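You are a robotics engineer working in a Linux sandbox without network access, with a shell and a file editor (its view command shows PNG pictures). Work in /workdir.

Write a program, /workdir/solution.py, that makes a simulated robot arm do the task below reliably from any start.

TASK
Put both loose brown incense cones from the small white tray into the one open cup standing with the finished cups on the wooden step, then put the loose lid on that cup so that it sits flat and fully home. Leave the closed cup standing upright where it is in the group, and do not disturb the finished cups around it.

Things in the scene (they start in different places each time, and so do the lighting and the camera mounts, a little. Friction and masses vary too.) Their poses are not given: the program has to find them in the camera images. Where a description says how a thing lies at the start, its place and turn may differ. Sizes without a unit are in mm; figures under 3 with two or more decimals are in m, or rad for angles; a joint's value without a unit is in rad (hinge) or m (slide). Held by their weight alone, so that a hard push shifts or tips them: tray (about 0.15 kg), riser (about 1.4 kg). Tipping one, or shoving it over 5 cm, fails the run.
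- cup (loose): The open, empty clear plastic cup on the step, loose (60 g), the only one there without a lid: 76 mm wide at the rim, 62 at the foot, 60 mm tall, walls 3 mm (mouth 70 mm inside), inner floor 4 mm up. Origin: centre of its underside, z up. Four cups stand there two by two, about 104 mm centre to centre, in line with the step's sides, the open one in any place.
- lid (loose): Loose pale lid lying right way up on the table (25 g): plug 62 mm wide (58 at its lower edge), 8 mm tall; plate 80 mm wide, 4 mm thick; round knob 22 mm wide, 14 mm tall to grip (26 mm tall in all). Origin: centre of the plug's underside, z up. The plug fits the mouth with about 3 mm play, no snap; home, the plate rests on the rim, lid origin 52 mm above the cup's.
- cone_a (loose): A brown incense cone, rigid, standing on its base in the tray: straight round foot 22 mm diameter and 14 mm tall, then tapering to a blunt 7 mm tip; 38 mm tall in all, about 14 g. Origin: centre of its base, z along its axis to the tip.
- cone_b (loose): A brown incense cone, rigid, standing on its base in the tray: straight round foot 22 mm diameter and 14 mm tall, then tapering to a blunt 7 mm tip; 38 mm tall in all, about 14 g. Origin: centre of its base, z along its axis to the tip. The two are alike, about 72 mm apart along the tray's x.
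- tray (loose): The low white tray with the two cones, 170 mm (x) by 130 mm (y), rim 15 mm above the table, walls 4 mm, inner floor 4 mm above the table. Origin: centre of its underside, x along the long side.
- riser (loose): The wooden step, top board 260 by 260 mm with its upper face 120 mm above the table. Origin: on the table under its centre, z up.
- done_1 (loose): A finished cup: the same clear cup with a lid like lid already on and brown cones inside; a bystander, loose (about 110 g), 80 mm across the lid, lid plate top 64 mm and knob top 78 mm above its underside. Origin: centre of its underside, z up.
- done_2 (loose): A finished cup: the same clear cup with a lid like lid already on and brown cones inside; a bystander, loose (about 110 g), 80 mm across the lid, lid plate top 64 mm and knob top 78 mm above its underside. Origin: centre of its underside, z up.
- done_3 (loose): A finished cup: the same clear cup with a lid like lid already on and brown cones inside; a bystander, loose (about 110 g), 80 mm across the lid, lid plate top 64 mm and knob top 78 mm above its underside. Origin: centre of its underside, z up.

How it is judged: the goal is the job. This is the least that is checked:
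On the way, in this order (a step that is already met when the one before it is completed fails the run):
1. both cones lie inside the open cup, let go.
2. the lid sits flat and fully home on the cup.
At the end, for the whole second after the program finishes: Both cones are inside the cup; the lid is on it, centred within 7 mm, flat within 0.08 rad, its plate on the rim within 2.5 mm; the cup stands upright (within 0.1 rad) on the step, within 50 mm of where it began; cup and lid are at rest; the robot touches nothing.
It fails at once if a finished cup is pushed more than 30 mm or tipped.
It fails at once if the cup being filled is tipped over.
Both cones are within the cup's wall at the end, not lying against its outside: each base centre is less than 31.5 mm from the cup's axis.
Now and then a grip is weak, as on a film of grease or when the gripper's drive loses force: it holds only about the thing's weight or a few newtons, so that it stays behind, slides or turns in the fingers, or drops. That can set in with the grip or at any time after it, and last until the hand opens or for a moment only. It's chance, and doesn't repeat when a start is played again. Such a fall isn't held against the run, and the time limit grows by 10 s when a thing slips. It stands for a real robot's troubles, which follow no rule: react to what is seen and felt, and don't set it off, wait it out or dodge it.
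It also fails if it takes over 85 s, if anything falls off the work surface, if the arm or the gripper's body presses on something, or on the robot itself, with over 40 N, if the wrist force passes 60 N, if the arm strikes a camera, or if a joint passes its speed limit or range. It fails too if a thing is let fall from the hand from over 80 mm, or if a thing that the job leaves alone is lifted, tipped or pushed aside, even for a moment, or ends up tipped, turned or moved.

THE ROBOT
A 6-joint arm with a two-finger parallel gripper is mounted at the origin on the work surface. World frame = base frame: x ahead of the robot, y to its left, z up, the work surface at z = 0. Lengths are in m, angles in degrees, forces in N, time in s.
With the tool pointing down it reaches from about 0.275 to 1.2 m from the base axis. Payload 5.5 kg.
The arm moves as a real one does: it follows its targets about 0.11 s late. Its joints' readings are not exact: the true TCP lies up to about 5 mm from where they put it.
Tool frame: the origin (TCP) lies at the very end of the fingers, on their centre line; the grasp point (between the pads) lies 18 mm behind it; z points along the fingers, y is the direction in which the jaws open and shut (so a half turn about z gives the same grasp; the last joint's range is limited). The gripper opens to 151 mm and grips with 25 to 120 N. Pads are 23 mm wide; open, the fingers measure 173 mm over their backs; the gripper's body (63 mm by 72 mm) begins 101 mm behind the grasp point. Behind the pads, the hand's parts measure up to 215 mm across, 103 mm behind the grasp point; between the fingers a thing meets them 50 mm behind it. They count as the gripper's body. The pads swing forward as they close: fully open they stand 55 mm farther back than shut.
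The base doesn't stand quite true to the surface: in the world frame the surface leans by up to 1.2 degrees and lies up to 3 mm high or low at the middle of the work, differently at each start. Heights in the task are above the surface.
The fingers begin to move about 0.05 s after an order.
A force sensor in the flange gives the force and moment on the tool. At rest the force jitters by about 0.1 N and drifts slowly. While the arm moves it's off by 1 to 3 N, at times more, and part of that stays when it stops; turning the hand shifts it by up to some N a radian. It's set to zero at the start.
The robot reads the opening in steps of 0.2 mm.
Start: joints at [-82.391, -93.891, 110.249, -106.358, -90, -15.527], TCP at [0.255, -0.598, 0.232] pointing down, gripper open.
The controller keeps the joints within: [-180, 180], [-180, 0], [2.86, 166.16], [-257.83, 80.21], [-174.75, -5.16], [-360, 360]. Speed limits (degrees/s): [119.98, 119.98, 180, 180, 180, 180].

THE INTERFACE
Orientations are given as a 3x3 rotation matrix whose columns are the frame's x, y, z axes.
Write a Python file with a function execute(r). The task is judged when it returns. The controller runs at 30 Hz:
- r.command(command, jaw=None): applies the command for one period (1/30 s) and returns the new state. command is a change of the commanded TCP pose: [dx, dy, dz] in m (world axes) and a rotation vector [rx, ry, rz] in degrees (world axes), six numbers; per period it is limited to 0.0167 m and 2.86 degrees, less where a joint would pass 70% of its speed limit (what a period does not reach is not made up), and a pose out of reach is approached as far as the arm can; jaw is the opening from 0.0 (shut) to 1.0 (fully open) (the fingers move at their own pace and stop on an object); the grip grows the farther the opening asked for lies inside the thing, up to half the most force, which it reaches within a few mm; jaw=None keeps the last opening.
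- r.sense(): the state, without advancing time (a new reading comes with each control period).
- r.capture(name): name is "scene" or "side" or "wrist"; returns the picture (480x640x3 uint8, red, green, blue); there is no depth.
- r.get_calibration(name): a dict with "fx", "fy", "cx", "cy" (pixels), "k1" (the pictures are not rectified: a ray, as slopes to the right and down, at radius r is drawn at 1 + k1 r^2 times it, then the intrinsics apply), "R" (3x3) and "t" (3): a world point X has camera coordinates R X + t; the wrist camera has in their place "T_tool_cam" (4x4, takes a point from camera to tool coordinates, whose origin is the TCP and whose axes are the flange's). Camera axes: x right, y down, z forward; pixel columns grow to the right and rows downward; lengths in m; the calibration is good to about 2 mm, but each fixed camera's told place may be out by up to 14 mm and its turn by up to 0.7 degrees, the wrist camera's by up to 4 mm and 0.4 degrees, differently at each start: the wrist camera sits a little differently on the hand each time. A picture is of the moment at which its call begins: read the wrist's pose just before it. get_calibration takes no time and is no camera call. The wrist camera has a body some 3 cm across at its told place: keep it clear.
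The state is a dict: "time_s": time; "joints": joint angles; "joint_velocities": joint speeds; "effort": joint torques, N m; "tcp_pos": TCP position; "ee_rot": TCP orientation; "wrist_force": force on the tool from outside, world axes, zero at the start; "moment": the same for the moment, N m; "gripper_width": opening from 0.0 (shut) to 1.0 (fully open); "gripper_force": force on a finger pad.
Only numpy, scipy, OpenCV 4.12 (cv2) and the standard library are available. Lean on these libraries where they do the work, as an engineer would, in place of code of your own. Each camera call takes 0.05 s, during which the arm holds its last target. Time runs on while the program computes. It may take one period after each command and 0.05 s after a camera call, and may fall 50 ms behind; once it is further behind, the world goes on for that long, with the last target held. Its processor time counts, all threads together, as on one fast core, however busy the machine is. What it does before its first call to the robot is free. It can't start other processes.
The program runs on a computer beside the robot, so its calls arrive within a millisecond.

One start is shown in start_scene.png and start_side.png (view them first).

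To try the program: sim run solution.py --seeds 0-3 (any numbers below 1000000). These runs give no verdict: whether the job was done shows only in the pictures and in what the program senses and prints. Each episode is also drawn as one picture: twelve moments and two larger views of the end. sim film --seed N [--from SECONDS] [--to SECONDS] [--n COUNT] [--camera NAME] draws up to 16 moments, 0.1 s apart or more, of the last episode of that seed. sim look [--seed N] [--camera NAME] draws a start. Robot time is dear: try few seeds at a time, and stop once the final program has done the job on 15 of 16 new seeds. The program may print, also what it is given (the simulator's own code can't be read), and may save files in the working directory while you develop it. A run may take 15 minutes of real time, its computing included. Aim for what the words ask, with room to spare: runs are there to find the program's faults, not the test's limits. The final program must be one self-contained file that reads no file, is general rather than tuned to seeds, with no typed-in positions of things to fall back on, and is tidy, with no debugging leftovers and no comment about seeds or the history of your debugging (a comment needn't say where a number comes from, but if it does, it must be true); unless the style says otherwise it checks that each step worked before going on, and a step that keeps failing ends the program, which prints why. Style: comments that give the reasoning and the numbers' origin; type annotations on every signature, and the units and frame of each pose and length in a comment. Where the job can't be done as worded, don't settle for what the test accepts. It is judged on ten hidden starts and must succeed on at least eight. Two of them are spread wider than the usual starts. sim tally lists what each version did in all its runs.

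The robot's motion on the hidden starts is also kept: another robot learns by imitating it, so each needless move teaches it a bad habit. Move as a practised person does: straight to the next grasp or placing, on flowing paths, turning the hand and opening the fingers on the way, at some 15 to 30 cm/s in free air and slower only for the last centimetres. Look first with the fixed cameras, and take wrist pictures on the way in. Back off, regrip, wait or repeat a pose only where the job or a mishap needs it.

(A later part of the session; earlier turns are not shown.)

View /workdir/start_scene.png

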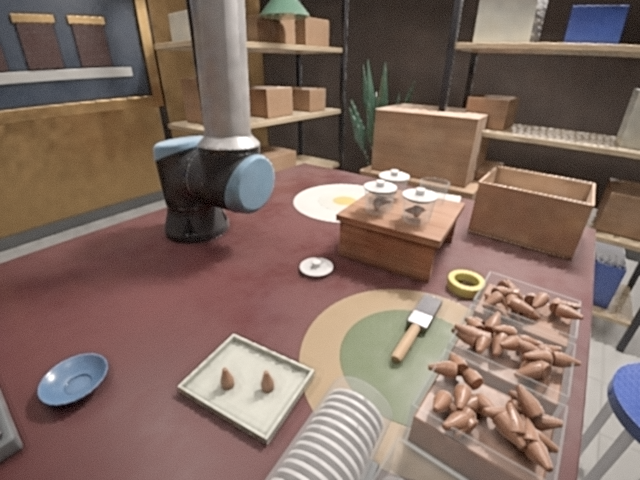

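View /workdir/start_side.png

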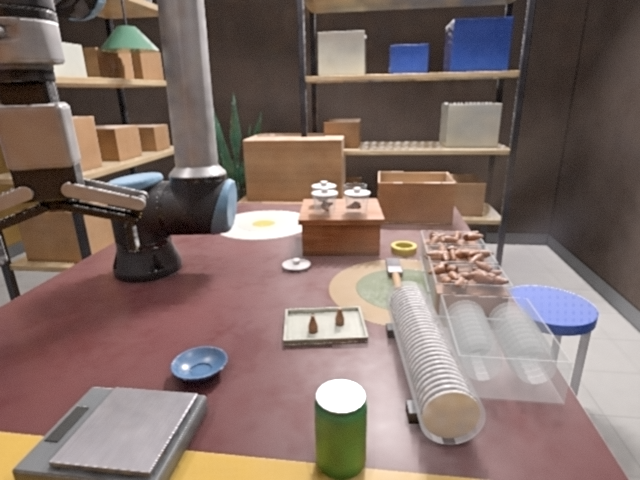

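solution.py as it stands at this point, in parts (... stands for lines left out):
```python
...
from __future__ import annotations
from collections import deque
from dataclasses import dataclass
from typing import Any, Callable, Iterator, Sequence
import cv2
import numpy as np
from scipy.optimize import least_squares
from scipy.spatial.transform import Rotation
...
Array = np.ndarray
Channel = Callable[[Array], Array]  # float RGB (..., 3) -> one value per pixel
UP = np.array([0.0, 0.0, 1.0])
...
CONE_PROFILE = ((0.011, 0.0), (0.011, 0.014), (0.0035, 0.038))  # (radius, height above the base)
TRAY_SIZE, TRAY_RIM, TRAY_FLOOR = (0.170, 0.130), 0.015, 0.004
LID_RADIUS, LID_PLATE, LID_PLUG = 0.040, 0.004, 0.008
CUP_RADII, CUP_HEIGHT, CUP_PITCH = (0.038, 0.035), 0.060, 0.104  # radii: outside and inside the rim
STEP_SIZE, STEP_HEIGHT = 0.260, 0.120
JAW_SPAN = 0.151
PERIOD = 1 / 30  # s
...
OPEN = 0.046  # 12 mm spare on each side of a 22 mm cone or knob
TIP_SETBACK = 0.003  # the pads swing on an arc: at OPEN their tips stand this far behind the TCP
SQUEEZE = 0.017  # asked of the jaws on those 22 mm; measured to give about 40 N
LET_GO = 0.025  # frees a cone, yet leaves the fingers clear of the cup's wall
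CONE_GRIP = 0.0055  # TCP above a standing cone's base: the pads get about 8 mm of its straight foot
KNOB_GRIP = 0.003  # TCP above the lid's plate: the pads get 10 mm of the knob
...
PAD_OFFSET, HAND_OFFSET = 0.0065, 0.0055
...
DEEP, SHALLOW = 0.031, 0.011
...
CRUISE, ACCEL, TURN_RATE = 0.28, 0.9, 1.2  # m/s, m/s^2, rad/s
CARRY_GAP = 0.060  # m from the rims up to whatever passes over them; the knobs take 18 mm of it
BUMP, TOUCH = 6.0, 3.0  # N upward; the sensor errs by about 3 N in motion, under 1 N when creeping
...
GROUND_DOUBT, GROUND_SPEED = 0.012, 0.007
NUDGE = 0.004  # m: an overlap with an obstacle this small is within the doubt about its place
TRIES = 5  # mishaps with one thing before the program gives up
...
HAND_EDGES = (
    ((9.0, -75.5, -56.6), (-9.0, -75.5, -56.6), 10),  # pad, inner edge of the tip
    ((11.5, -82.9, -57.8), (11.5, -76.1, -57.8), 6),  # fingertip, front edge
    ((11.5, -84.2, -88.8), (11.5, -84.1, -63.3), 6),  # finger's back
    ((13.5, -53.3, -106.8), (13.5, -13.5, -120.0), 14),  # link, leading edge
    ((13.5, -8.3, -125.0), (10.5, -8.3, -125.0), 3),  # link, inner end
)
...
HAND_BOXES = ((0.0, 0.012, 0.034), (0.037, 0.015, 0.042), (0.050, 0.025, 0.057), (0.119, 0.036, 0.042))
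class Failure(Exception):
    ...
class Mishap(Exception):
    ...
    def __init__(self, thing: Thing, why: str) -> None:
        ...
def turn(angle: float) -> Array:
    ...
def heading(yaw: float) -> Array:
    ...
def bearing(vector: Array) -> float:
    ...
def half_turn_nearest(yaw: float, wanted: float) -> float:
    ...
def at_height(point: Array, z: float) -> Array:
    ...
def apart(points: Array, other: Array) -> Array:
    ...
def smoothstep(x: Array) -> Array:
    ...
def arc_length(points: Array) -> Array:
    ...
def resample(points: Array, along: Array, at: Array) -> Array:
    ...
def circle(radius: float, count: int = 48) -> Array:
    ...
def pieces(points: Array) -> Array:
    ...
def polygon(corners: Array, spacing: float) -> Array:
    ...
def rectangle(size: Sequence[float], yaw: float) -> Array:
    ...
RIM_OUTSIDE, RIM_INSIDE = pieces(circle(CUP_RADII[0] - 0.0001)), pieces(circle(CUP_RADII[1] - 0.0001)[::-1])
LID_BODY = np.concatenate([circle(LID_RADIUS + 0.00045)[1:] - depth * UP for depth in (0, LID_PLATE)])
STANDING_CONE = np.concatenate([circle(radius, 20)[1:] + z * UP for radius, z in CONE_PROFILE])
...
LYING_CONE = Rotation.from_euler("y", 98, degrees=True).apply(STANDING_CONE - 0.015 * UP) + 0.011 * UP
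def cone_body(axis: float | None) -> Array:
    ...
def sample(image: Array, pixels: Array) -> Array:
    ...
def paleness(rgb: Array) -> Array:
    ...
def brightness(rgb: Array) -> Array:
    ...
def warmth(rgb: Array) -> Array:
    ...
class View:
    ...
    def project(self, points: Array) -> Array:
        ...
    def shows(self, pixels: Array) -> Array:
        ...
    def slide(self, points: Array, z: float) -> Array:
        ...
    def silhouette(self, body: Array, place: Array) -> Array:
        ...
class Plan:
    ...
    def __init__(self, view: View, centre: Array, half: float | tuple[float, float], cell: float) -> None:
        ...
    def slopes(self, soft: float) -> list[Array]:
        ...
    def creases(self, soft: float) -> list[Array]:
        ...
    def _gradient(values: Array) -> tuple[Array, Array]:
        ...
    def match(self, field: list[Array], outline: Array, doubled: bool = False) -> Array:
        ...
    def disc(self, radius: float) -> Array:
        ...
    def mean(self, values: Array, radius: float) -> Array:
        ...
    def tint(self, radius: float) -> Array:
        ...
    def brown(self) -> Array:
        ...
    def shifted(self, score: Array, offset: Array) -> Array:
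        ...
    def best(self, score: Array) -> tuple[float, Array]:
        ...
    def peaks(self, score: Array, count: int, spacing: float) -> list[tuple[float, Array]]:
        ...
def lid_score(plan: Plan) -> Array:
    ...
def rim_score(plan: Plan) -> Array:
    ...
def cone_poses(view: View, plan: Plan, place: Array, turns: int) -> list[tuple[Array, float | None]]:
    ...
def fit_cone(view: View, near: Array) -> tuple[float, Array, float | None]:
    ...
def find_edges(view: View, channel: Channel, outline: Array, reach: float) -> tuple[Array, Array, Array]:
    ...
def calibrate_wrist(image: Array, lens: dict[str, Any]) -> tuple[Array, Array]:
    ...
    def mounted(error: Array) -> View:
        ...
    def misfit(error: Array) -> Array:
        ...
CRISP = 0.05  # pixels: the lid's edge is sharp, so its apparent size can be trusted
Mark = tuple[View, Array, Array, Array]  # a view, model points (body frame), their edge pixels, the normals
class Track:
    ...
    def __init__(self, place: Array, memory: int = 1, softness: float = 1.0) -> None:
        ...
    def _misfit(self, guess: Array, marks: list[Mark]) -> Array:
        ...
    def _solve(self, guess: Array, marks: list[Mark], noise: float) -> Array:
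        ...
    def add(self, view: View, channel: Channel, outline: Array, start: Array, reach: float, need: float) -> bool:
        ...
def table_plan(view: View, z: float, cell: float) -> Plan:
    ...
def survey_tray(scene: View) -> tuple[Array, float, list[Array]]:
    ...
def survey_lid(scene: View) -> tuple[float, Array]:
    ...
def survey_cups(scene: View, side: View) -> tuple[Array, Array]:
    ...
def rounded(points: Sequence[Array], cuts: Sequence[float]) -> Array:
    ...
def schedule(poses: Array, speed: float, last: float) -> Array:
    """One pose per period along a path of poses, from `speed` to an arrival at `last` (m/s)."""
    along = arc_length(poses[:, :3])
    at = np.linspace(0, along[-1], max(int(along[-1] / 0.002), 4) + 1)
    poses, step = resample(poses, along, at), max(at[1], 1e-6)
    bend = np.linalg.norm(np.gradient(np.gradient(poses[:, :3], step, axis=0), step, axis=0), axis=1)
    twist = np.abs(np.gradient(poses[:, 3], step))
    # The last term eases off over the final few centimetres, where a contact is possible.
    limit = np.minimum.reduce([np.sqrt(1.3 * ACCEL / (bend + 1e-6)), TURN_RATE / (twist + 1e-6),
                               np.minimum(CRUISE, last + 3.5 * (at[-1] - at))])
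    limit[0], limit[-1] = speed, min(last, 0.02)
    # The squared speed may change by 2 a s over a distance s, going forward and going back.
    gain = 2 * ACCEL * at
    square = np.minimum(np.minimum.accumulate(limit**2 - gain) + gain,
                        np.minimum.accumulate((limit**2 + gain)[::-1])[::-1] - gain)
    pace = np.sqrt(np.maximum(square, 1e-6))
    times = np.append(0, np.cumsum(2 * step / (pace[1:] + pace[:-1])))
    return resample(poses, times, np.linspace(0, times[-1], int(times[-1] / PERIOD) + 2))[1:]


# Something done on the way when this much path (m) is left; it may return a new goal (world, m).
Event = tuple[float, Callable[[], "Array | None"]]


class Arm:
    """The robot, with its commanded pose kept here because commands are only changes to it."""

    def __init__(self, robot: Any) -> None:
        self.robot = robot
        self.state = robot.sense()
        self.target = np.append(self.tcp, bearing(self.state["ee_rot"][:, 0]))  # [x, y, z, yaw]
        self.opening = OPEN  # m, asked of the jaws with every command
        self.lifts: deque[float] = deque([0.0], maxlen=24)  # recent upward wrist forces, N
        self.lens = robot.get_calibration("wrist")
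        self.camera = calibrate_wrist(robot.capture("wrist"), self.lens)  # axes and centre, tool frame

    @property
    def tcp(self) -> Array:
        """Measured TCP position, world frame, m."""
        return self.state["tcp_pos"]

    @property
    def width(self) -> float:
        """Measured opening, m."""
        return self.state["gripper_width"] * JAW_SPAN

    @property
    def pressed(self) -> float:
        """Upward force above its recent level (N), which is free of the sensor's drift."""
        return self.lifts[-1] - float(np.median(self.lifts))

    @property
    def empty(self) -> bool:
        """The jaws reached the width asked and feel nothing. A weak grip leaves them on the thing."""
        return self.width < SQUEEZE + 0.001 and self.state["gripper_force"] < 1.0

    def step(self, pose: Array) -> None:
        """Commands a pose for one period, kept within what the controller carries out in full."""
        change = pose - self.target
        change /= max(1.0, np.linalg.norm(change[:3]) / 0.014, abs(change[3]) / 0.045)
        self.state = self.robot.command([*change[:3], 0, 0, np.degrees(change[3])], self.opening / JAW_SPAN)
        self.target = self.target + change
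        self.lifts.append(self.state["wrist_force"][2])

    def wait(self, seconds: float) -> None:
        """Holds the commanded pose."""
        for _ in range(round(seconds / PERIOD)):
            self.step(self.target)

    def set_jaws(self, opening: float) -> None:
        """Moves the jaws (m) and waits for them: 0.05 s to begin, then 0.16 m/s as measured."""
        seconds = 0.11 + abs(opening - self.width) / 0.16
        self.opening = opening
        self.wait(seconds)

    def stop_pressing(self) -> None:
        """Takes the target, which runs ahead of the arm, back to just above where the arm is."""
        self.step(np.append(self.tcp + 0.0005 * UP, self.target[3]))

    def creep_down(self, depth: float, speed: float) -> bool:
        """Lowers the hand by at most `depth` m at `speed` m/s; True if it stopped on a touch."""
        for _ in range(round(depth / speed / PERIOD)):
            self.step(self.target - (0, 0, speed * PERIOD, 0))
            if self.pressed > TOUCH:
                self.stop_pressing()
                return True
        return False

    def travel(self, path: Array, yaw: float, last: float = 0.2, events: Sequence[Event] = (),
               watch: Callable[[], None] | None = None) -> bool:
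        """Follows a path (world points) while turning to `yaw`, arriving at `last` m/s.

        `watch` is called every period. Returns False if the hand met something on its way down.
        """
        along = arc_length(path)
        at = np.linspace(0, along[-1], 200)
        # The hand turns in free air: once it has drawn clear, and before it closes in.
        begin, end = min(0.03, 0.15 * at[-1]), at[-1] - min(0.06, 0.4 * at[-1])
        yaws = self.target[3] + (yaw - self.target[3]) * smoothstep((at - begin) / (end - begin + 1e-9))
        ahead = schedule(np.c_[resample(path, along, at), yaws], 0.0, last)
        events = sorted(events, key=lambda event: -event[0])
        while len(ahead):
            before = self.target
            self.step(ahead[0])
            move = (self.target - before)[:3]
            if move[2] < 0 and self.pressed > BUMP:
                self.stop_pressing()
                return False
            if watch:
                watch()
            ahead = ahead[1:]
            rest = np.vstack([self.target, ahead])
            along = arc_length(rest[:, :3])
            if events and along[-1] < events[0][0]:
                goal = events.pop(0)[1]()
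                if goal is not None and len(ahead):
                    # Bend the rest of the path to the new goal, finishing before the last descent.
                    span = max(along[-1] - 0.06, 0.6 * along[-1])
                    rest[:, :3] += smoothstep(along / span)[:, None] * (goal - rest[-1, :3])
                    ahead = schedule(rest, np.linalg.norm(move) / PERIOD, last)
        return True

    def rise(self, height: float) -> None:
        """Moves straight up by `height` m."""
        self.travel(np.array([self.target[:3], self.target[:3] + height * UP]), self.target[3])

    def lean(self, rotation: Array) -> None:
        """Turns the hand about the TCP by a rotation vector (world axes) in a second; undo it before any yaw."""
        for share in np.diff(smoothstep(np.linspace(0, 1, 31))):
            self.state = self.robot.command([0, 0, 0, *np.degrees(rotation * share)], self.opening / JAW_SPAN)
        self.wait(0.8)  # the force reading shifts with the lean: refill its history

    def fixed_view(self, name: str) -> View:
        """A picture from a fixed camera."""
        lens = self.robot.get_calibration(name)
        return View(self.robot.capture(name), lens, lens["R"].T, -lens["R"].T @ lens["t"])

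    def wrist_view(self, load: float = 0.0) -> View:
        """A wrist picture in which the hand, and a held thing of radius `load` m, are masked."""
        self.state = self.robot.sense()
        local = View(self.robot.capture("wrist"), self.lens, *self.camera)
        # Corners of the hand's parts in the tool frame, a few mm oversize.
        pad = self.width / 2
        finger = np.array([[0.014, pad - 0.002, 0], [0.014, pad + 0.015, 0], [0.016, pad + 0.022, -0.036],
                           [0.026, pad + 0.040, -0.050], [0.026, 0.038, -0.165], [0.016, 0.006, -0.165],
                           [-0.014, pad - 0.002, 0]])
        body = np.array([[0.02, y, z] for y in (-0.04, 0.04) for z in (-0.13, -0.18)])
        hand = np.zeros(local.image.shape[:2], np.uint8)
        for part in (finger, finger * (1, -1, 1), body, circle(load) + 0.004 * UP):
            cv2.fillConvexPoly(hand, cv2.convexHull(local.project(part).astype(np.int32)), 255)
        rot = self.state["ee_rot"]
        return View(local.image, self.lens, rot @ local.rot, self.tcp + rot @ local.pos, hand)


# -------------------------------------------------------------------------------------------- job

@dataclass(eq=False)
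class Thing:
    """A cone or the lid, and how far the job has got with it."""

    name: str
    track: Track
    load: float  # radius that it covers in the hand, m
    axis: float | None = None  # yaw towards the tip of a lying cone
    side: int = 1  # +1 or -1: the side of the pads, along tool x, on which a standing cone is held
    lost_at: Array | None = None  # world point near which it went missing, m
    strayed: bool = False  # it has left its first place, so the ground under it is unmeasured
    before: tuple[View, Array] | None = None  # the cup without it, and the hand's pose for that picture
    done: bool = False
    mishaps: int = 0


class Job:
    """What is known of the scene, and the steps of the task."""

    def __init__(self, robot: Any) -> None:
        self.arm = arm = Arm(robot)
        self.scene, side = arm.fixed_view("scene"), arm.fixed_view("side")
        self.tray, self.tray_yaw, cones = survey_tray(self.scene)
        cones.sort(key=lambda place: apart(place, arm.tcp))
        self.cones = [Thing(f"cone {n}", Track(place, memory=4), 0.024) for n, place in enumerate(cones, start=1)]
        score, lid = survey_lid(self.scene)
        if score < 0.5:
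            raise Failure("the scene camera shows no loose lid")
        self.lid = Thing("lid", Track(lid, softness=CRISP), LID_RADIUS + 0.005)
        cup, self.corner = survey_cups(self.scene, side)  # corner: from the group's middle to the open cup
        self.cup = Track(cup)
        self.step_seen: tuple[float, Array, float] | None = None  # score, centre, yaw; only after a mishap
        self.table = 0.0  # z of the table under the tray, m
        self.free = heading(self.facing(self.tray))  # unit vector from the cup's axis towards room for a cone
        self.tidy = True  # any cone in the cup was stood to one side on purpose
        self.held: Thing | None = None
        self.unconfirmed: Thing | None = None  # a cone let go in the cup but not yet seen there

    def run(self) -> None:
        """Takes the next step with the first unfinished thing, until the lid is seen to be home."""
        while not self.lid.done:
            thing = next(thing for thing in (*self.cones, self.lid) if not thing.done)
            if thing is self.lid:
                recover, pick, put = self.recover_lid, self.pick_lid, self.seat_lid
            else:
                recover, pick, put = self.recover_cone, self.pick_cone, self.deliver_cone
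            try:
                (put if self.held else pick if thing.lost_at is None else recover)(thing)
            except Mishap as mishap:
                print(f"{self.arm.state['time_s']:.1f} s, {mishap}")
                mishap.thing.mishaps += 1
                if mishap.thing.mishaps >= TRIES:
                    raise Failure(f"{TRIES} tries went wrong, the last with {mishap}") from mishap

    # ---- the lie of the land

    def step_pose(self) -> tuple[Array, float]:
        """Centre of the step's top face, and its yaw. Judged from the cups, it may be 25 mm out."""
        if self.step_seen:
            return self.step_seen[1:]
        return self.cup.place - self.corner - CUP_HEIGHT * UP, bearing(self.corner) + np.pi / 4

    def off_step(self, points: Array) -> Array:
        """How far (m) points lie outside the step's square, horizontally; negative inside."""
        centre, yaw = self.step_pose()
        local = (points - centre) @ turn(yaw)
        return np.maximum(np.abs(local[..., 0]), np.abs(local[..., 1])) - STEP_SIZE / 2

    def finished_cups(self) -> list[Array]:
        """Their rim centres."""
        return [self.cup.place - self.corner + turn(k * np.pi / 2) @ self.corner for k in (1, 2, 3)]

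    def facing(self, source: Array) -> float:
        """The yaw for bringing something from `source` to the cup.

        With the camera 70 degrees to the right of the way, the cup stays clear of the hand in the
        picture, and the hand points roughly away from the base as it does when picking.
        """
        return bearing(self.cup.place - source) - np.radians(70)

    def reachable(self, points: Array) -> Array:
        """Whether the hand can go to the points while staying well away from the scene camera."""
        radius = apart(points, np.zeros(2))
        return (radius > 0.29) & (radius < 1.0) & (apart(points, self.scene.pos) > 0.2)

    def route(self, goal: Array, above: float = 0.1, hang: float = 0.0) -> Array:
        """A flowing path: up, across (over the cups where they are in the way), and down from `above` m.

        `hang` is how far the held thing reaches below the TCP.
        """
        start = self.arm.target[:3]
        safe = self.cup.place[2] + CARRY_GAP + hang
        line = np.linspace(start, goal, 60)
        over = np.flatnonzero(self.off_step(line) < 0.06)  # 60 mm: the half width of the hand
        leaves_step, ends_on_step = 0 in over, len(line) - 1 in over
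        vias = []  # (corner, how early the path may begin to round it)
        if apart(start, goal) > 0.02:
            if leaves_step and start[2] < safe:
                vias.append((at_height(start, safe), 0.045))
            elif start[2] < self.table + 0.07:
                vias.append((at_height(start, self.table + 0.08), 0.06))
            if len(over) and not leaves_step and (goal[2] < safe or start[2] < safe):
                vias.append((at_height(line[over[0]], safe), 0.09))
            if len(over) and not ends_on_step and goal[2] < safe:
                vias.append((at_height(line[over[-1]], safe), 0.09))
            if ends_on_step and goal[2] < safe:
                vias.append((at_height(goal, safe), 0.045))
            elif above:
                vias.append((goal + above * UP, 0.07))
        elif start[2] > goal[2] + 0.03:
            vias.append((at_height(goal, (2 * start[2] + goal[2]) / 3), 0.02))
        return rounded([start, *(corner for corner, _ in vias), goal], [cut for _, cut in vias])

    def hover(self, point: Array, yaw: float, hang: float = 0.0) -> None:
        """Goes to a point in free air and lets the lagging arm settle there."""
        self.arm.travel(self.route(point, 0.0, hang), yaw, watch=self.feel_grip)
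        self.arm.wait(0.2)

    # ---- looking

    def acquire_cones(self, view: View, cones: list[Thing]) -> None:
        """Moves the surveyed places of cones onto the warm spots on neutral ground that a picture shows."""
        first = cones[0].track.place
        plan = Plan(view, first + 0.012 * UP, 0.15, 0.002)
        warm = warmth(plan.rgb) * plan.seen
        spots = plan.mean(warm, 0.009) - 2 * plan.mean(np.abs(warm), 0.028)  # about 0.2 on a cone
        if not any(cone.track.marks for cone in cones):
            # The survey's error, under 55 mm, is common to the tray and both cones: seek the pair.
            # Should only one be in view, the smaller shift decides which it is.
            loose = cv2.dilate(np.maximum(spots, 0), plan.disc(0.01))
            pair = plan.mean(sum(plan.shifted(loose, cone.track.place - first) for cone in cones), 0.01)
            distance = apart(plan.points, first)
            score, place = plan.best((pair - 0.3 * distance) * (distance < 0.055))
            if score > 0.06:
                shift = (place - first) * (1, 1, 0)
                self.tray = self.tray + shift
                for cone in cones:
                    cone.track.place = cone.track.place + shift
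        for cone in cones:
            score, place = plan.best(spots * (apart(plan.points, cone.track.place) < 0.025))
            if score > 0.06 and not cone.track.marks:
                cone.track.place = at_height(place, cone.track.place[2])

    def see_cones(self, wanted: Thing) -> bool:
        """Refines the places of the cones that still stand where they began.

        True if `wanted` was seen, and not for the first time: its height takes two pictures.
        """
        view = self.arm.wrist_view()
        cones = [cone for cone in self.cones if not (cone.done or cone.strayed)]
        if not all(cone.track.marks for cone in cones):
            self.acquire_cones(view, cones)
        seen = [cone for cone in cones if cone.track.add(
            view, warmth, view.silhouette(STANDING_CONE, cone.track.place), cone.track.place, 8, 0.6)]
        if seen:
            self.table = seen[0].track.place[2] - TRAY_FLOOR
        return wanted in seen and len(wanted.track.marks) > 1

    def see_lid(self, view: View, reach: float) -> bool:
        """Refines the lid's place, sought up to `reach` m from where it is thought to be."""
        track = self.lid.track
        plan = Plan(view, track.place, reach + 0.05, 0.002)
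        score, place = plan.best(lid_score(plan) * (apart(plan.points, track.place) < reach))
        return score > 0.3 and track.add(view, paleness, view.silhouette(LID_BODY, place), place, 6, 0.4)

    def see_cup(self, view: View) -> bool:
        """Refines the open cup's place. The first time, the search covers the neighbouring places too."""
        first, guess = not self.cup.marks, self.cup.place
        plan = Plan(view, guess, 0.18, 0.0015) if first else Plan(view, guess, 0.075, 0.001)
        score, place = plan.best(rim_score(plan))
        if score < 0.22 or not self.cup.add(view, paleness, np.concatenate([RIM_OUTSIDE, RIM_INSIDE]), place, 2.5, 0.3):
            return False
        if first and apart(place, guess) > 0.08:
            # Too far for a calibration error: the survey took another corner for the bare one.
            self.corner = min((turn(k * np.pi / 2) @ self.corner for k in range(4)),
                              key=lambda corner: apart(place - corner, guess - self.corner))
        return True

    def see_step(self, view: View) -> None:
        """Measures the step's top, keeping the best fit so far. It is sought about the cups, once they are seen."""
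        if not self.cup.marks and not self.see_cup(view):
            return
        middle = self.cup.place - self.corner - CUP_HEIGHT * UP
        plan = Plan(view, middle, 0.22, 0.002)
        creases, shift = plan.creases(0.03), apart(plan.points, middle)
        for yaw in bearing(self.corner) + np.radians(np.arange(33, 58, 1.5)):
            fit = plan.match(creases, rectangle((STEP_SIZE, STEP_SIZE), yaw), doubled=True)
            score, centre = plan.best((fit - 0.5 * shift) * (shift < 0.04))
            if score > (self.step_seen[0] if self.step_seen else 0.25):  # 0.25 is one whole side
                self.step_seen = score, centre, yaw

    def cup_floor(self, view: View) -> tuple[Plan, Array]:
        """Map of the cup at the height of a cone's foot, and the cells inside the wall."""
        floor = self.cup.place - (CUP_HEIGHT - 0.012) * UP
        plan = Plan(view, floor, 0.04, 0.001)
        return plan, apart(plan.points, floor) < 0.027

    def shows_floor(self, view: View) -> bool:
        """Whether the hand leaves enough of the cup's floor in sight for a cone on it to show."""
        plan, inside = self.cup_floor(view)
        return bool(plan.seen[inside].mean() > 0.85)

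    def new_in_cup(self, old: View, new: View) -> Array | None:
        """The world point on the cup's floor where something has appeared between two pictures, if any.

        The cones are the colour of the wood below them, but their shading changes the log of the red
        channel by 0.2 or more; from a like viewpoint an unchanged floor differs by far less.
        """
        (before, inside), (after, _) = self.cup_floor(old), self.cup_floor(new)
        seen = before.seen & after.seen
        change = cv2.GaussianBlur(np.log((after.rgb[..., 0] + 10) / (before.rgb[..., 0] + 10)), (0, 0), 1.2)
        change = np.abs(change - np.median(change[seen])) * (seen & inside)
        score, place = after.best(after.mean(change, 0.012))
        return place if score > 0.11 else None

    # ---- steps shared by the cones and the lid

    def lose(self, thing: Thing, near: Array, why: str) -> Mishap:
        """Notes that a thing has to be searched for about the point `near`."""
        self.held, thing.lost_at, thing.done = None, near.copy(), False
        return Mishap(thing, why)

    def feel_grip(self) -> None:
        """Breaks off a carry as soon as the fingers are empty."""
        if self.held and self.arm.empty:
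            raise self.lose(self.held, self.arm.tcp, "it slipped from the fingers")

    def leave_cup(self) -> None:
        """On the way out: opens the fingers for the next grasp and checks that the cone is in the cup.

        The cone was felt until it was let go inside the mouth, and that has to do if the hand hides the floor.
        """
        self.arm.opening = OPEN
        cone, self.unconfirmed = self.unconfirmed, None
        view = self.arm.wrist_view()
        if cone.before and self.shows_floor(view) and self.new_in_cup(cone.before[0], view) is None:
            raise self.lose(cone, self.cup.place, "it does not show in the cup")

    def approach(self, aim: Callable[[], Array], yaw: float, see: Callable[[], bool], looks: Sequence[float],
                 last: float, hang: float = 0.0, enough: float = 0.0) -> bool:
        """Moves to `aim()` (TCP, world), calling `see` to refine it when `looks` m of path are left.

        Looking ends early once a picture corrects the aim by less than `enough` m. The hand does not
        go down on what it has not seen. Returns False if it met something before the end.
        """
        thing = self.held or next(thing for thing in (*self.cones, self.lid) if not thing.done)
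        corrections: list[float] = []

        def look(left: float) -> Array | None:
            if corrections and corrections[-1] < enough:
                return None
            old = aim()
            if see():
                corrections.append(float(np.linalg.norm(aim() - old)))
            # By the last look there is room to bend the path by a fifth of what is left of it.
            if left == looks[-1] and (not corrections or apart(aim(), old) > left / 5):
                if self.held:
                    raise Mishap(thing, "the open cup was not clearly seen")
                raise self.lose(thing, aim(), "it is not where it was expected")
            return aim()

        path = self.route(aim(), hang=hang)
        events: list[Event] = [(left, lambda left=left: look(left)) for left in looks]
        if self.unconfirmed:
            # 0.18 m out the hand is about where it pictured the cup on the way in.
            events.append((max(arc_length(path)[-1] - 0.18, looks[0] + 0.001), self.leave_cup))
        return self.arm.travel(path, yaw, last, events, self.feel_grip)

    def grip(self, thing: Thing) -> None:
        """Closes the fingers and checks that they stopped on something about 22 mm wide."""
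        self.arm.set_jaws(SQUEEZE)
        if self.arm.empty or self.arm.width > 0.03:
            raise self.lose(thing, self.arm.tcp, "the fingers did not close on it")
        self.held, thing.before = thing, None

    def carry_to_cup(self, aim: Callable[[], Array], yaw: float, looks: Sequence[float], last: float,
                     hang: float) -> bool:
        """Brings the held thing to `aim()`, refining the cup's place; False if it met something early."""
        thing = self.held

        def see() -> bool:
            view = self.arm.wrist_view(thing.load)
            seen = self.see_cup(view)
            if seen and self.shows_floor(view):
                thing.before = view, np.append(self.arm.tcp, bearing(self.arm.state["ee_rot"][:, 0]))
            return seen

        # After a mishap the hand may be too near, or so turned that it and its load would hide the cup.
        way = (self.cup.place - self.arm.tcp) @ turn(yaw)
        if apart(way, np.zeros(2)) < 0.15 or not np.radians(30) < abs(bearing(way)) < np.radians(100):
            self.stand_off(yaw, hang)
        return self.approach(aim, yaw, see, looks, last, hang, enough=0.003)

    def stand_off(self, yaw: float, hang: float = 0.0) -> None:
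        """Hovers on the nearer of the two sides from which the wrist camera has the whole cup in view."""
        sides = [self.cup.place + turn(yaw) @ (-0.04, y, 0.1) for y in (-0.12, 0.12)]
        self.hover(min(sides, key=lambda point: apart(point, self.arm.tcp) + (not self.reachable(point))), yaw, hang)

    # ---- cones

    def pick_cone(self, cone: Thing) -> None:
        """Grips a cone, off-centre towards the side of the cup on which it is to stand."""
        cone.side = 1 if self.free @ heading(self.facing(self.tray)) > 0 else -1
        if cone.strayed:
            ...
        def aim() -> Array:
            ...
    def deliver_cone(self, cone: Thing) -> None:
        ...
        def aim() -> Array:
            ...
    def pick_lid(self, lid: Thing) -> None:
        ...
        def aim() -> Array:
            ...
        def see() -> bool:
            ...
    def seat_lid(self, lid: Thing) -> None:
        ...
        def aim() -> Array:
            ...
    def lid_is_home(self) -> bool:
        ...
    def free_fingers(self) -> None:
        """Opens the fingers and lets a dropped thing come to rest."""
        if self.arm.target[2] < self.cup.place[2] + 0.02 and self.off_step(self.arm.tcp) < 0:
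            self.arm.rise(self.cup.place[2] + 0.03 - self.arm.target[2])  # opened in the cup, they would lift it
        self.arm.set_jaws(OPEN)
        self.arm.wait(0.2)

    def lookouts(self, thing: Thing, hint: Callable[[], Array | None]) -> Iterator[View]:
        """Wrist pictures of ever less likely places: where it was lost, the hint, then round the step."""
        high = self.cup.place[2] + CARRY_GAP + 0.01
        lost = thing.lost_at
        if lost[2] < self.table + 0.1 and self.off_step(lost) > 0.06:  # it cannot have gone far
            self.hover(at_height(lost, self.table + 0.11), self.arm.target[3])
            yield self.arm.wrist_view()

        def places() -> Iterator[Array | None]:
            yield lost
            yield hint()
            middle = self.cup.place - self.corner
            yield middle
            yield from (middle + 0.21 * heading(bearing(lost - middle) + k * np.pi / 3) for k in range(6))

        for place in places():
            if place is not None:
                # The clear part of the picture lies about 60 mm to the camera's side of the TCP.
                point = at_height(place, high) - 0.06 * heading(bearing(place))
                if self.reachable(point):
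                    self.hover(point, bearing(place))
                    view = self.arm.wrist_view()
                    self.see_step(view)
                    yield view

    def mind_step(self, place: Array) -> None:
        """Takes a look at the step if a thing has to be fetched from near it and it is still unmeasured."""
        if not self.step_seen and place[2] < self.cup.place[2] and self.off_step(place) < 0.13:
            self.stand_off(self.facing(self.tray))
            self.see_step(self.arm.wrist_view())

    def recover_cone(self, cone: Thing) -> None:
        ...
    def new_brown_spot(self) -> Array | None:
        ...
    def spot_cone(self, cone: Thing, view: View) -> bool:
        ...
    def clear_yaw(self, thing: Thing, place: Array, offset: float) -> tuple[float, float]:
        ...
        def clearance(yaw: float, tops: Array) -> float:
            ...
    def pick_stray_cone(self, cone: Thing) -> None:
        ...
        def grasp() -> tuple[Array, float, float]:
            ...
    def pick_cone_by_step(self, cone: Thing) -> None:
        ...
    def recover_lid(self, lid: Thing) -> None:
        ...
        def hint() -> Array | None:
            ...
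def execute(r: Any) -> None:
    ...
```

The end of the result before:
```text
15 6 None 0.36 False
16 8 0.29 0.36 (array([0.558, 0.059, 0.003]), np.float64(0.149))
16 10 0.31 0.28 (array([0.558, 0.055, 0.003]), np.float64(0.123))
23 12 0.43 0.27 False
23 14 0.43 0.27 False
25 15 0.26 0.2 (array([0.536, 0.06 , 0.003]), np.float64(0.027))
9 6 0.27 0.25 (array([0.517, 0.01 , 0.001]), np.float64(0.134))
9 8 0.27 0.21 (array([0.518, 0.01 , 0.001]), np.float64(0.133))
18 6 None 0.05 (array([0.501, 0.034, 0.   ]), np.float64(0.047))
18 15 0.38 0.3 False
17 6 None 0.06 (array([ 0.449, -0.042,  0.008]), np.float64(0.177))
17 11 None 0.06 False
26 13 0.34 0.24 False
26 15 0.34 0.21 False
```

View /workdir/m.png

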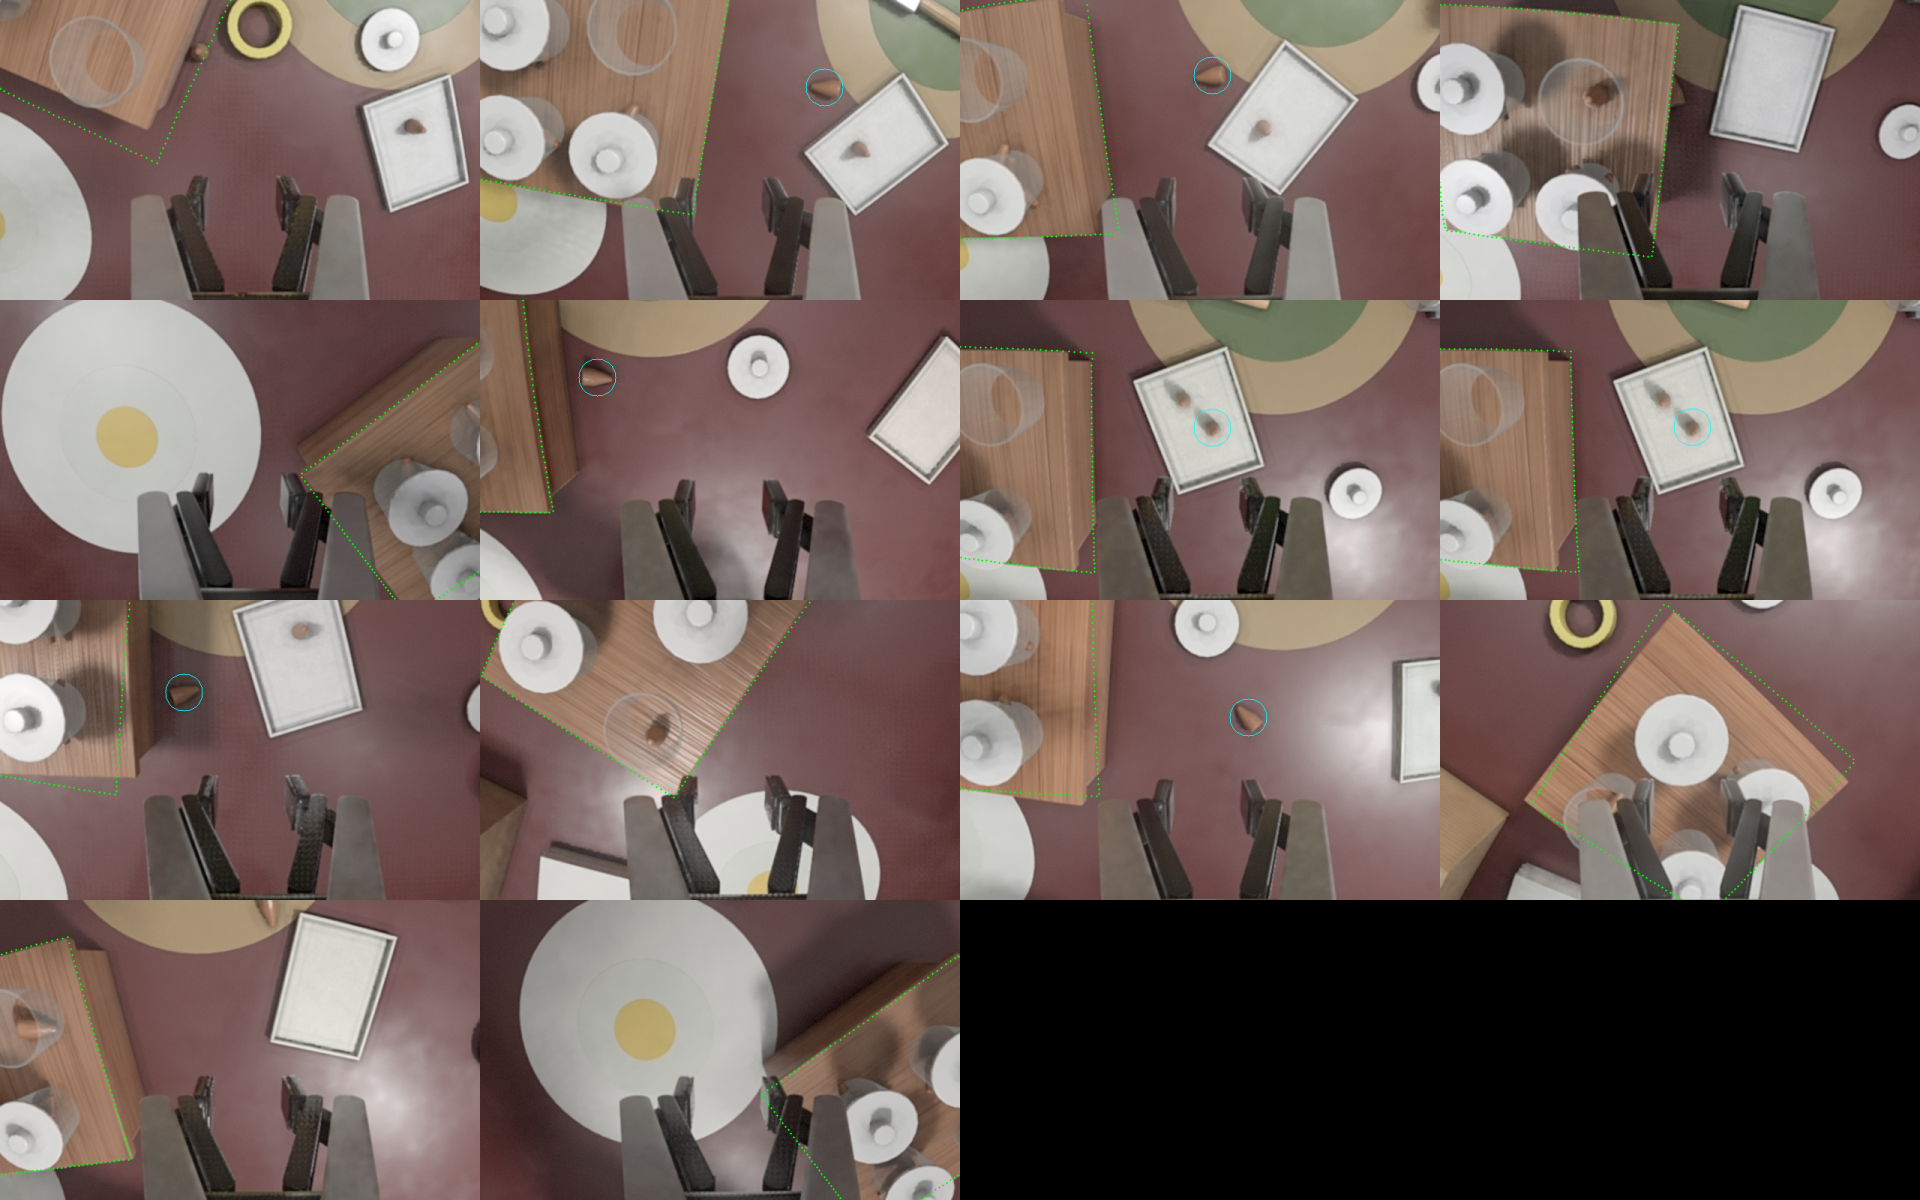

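```bash
cd /workdir; python3 - <<'E'
s=open('solution.py').read()
def rep(a,b,n=1):
    global s
    assert s.count(a)==n,(a,s.count(a)); s=s.replace(a,b)
def between(a,b,new):
    global s
    i=s.index(a); j=s.index(b,i); s=s[:i]+new+s[j:]
rep('''        if not self.cup.marks and not self.see_cup(view):
            return
''','''        if not (self.cup.marks or self.see_cup(view)) or self.off_step(view.pos) > -0.02:
            return  # from beside the step, the foot of its side would pass for the edge of its top
''')
rep('''else 0.25):  # 0.25 is one whole side''','''else 0.2):  # one whole side gives 0.25''')
between("    def lookouts(","        lost = thing.lost_at",'''    def look_down(self, place: Array) -> View | None:
        """A wrist picture of a place from above the cups' height, if the arm can get there."""
        # The clear part of the picture lies about 60 mm to the camera's side of the TCP.
        point = at_height(place, self.cup.place[2] + CARRY_GAP + 0.01) - 0.06 * heading(bearing(place))
        if not self.reachable(point):
            return None
        self.hover(point, bearing(place))
        view = self.arm.wrist_view()
        self.see_step(view)
        return view

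    def lookouts(self, thing: Thing, hint: Callable[[], Array | None]) -> Iterator[View]:
        """Wrist pictures of ever less likely places: where it was lost, the hint, then round the step."""
''')
between("        for place in places():","    def mind_step",'''        for place in places():
            if place is not None and (view := self.look_down(place)):
                yield view

''')
rep('''            self.stand_off(self.facing(self.tray))
            self.see_step(self.arm.wrist_view())
''','''            self.look_down(self.step_pose()[0])
''')
between("            self.stand_off(yaw, hang)","    # ---- cones",'''            sides = [self.cup.place + turn(yaw) @ (-0.04, y, 0.1) for y in (-0.12, 0.12)]
            self.hover(min(sides, key=lambda side: apart(side, self.arm.tcp) + (not self.reachable(side))), yaw, hang)
        return self.approach(aim, yaw, see, looks, last, hang, enough=0.003)

''')
rep("would hide the cup.\n","would hide the cup.\n        # It then comes in from the nearer of the two sides that give the camera a clear view.\n")
open('solution.py','w').write(s)
E
echo '{"drop":{"cone 1":[0.3,0.5],"cone 2":[0.3,0.55]}}' > cfg.json; sim run dev.py --seeds 15,17,18 | grep -vE "fit_cone 0.[0-4]" | cut -c1-200
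```

```text
seed 15: ran (43.9 s, 0.52 s of it while the program computed)
  peaks (forces smoothed over 0.04 s; joint_speed as a share of its limit): {'wrist_N': 23.4, 'joint_speed': 0.36}
  printed:
    3.6 s, cone 1: it slipped from the fingers
      fit_cone 0.86 [ 0.455 -0.191 -0.   ] None
      creep True 12.6
      INJECT cone 1 [ 0.485 -0.022  0.169] from cup 0.276
    10.0 s, cone 1: it slipped from the fingers
      fit_cone 0.72 [ 0.504  0.043 -0.   ] None
      fit_cone 0.83 [ 0.504  0.043 -0.   ] None
      creep True 13.0
      new_in_cup 0.17
      INJECT cone 2 [0.51  0.025 0.19 ] from cup 0.206
    25.3 s, cone 2: it slipped from the fingers
      fit_cone 0.70 [0.464 0.102 0.001] 45
      fit_cone 0.77 [0.469 0.101 0.001] 60
      creep True 13.9
      new_in_cup 0.26
      creep True 6.1
      home? off 1.0 dz -0.5
    Done: both cones are in the cup and the lid is home.
    rec 29
seed 17: ran (45.06 s, 0.42 s of it while the program computed)
  peaks (forces smoothed over 0.04 s; joint_speed as a share of its limit): {'wrist_N': 8.2, 'joint_speed': 0.47}
  printed:
      INJECT cone 1 [ 0.524 -0.019  0.205] from cup 0.158
    5.0 s, cone 1: it slipped from the fingers
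      new_in_cup 0.01
      fit_cone 0.82 [ 0.527 -0.11  -0.001] 285
      fit_cone 0.78 [ 0.526 -0.105 -0.001] 270
      creep True 7.3
      INJECT cone 2 [ 0.574 -0.04   0.207] from cup 0.156
    19.8 s, cone 2: it slipped from the fingers
      fit_cone 0.72 [ 0.559 -0.004  0.001] 285
      creep True 13.8
      new_in_cup 0.39
      creep True 2.5
      home? off 0.6 dz -0.5
    Done: both cones are in the cup and the lid is home.
    rec 27
seed 18: ran (44.48 s, 0.47 s of it while the program computed)
  peaks (forces smoothed over 0.04 s; joint_speed as a share of its limit): {'wrist_N': 13.06, 'joint_speed': 0.48}
  printed:
      add warmth False [ 384. -365.    4.] 0
      add warmth False [ 384. -365.    4.] 0
      add warmth False [ 385.2 -371.1    4. ] 0
      INJECT cone 1 [ 0.487 -0.199  0.159] from cup 0.385
    4.1 s, cone 1: it slipped from the fingers
      fit_cone 0.64 [ 0.573 -0.034  0.003] 240
      fit_cone 0.75 [ 0.576 -0.031  0.003] 240
      creep True 11.2
      new_in_cup 0.23
      INJECT cone 2 [ 0.497 -0.09   0.199] from cup 0.258
    21.7 s, cone 2: it slipped from the fingers
      fit_cone 0.85 [0.514 0.063 0.006] 90
      creep True 16.7
      new_in_cup 0.34
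      creep True 4.9
      home? off 0.5 dz -2.3
    Done: both cones are in the cup and the lid is home.
    rec 28
seed 15 drawn, picture: /workdir/pics/film_47_15.png
seed 17 drawn, picture: /workdir/pics/film_47_17.png
seed 18 drawn, picture: /workdir/pics/film_47_18.png
3 run
```

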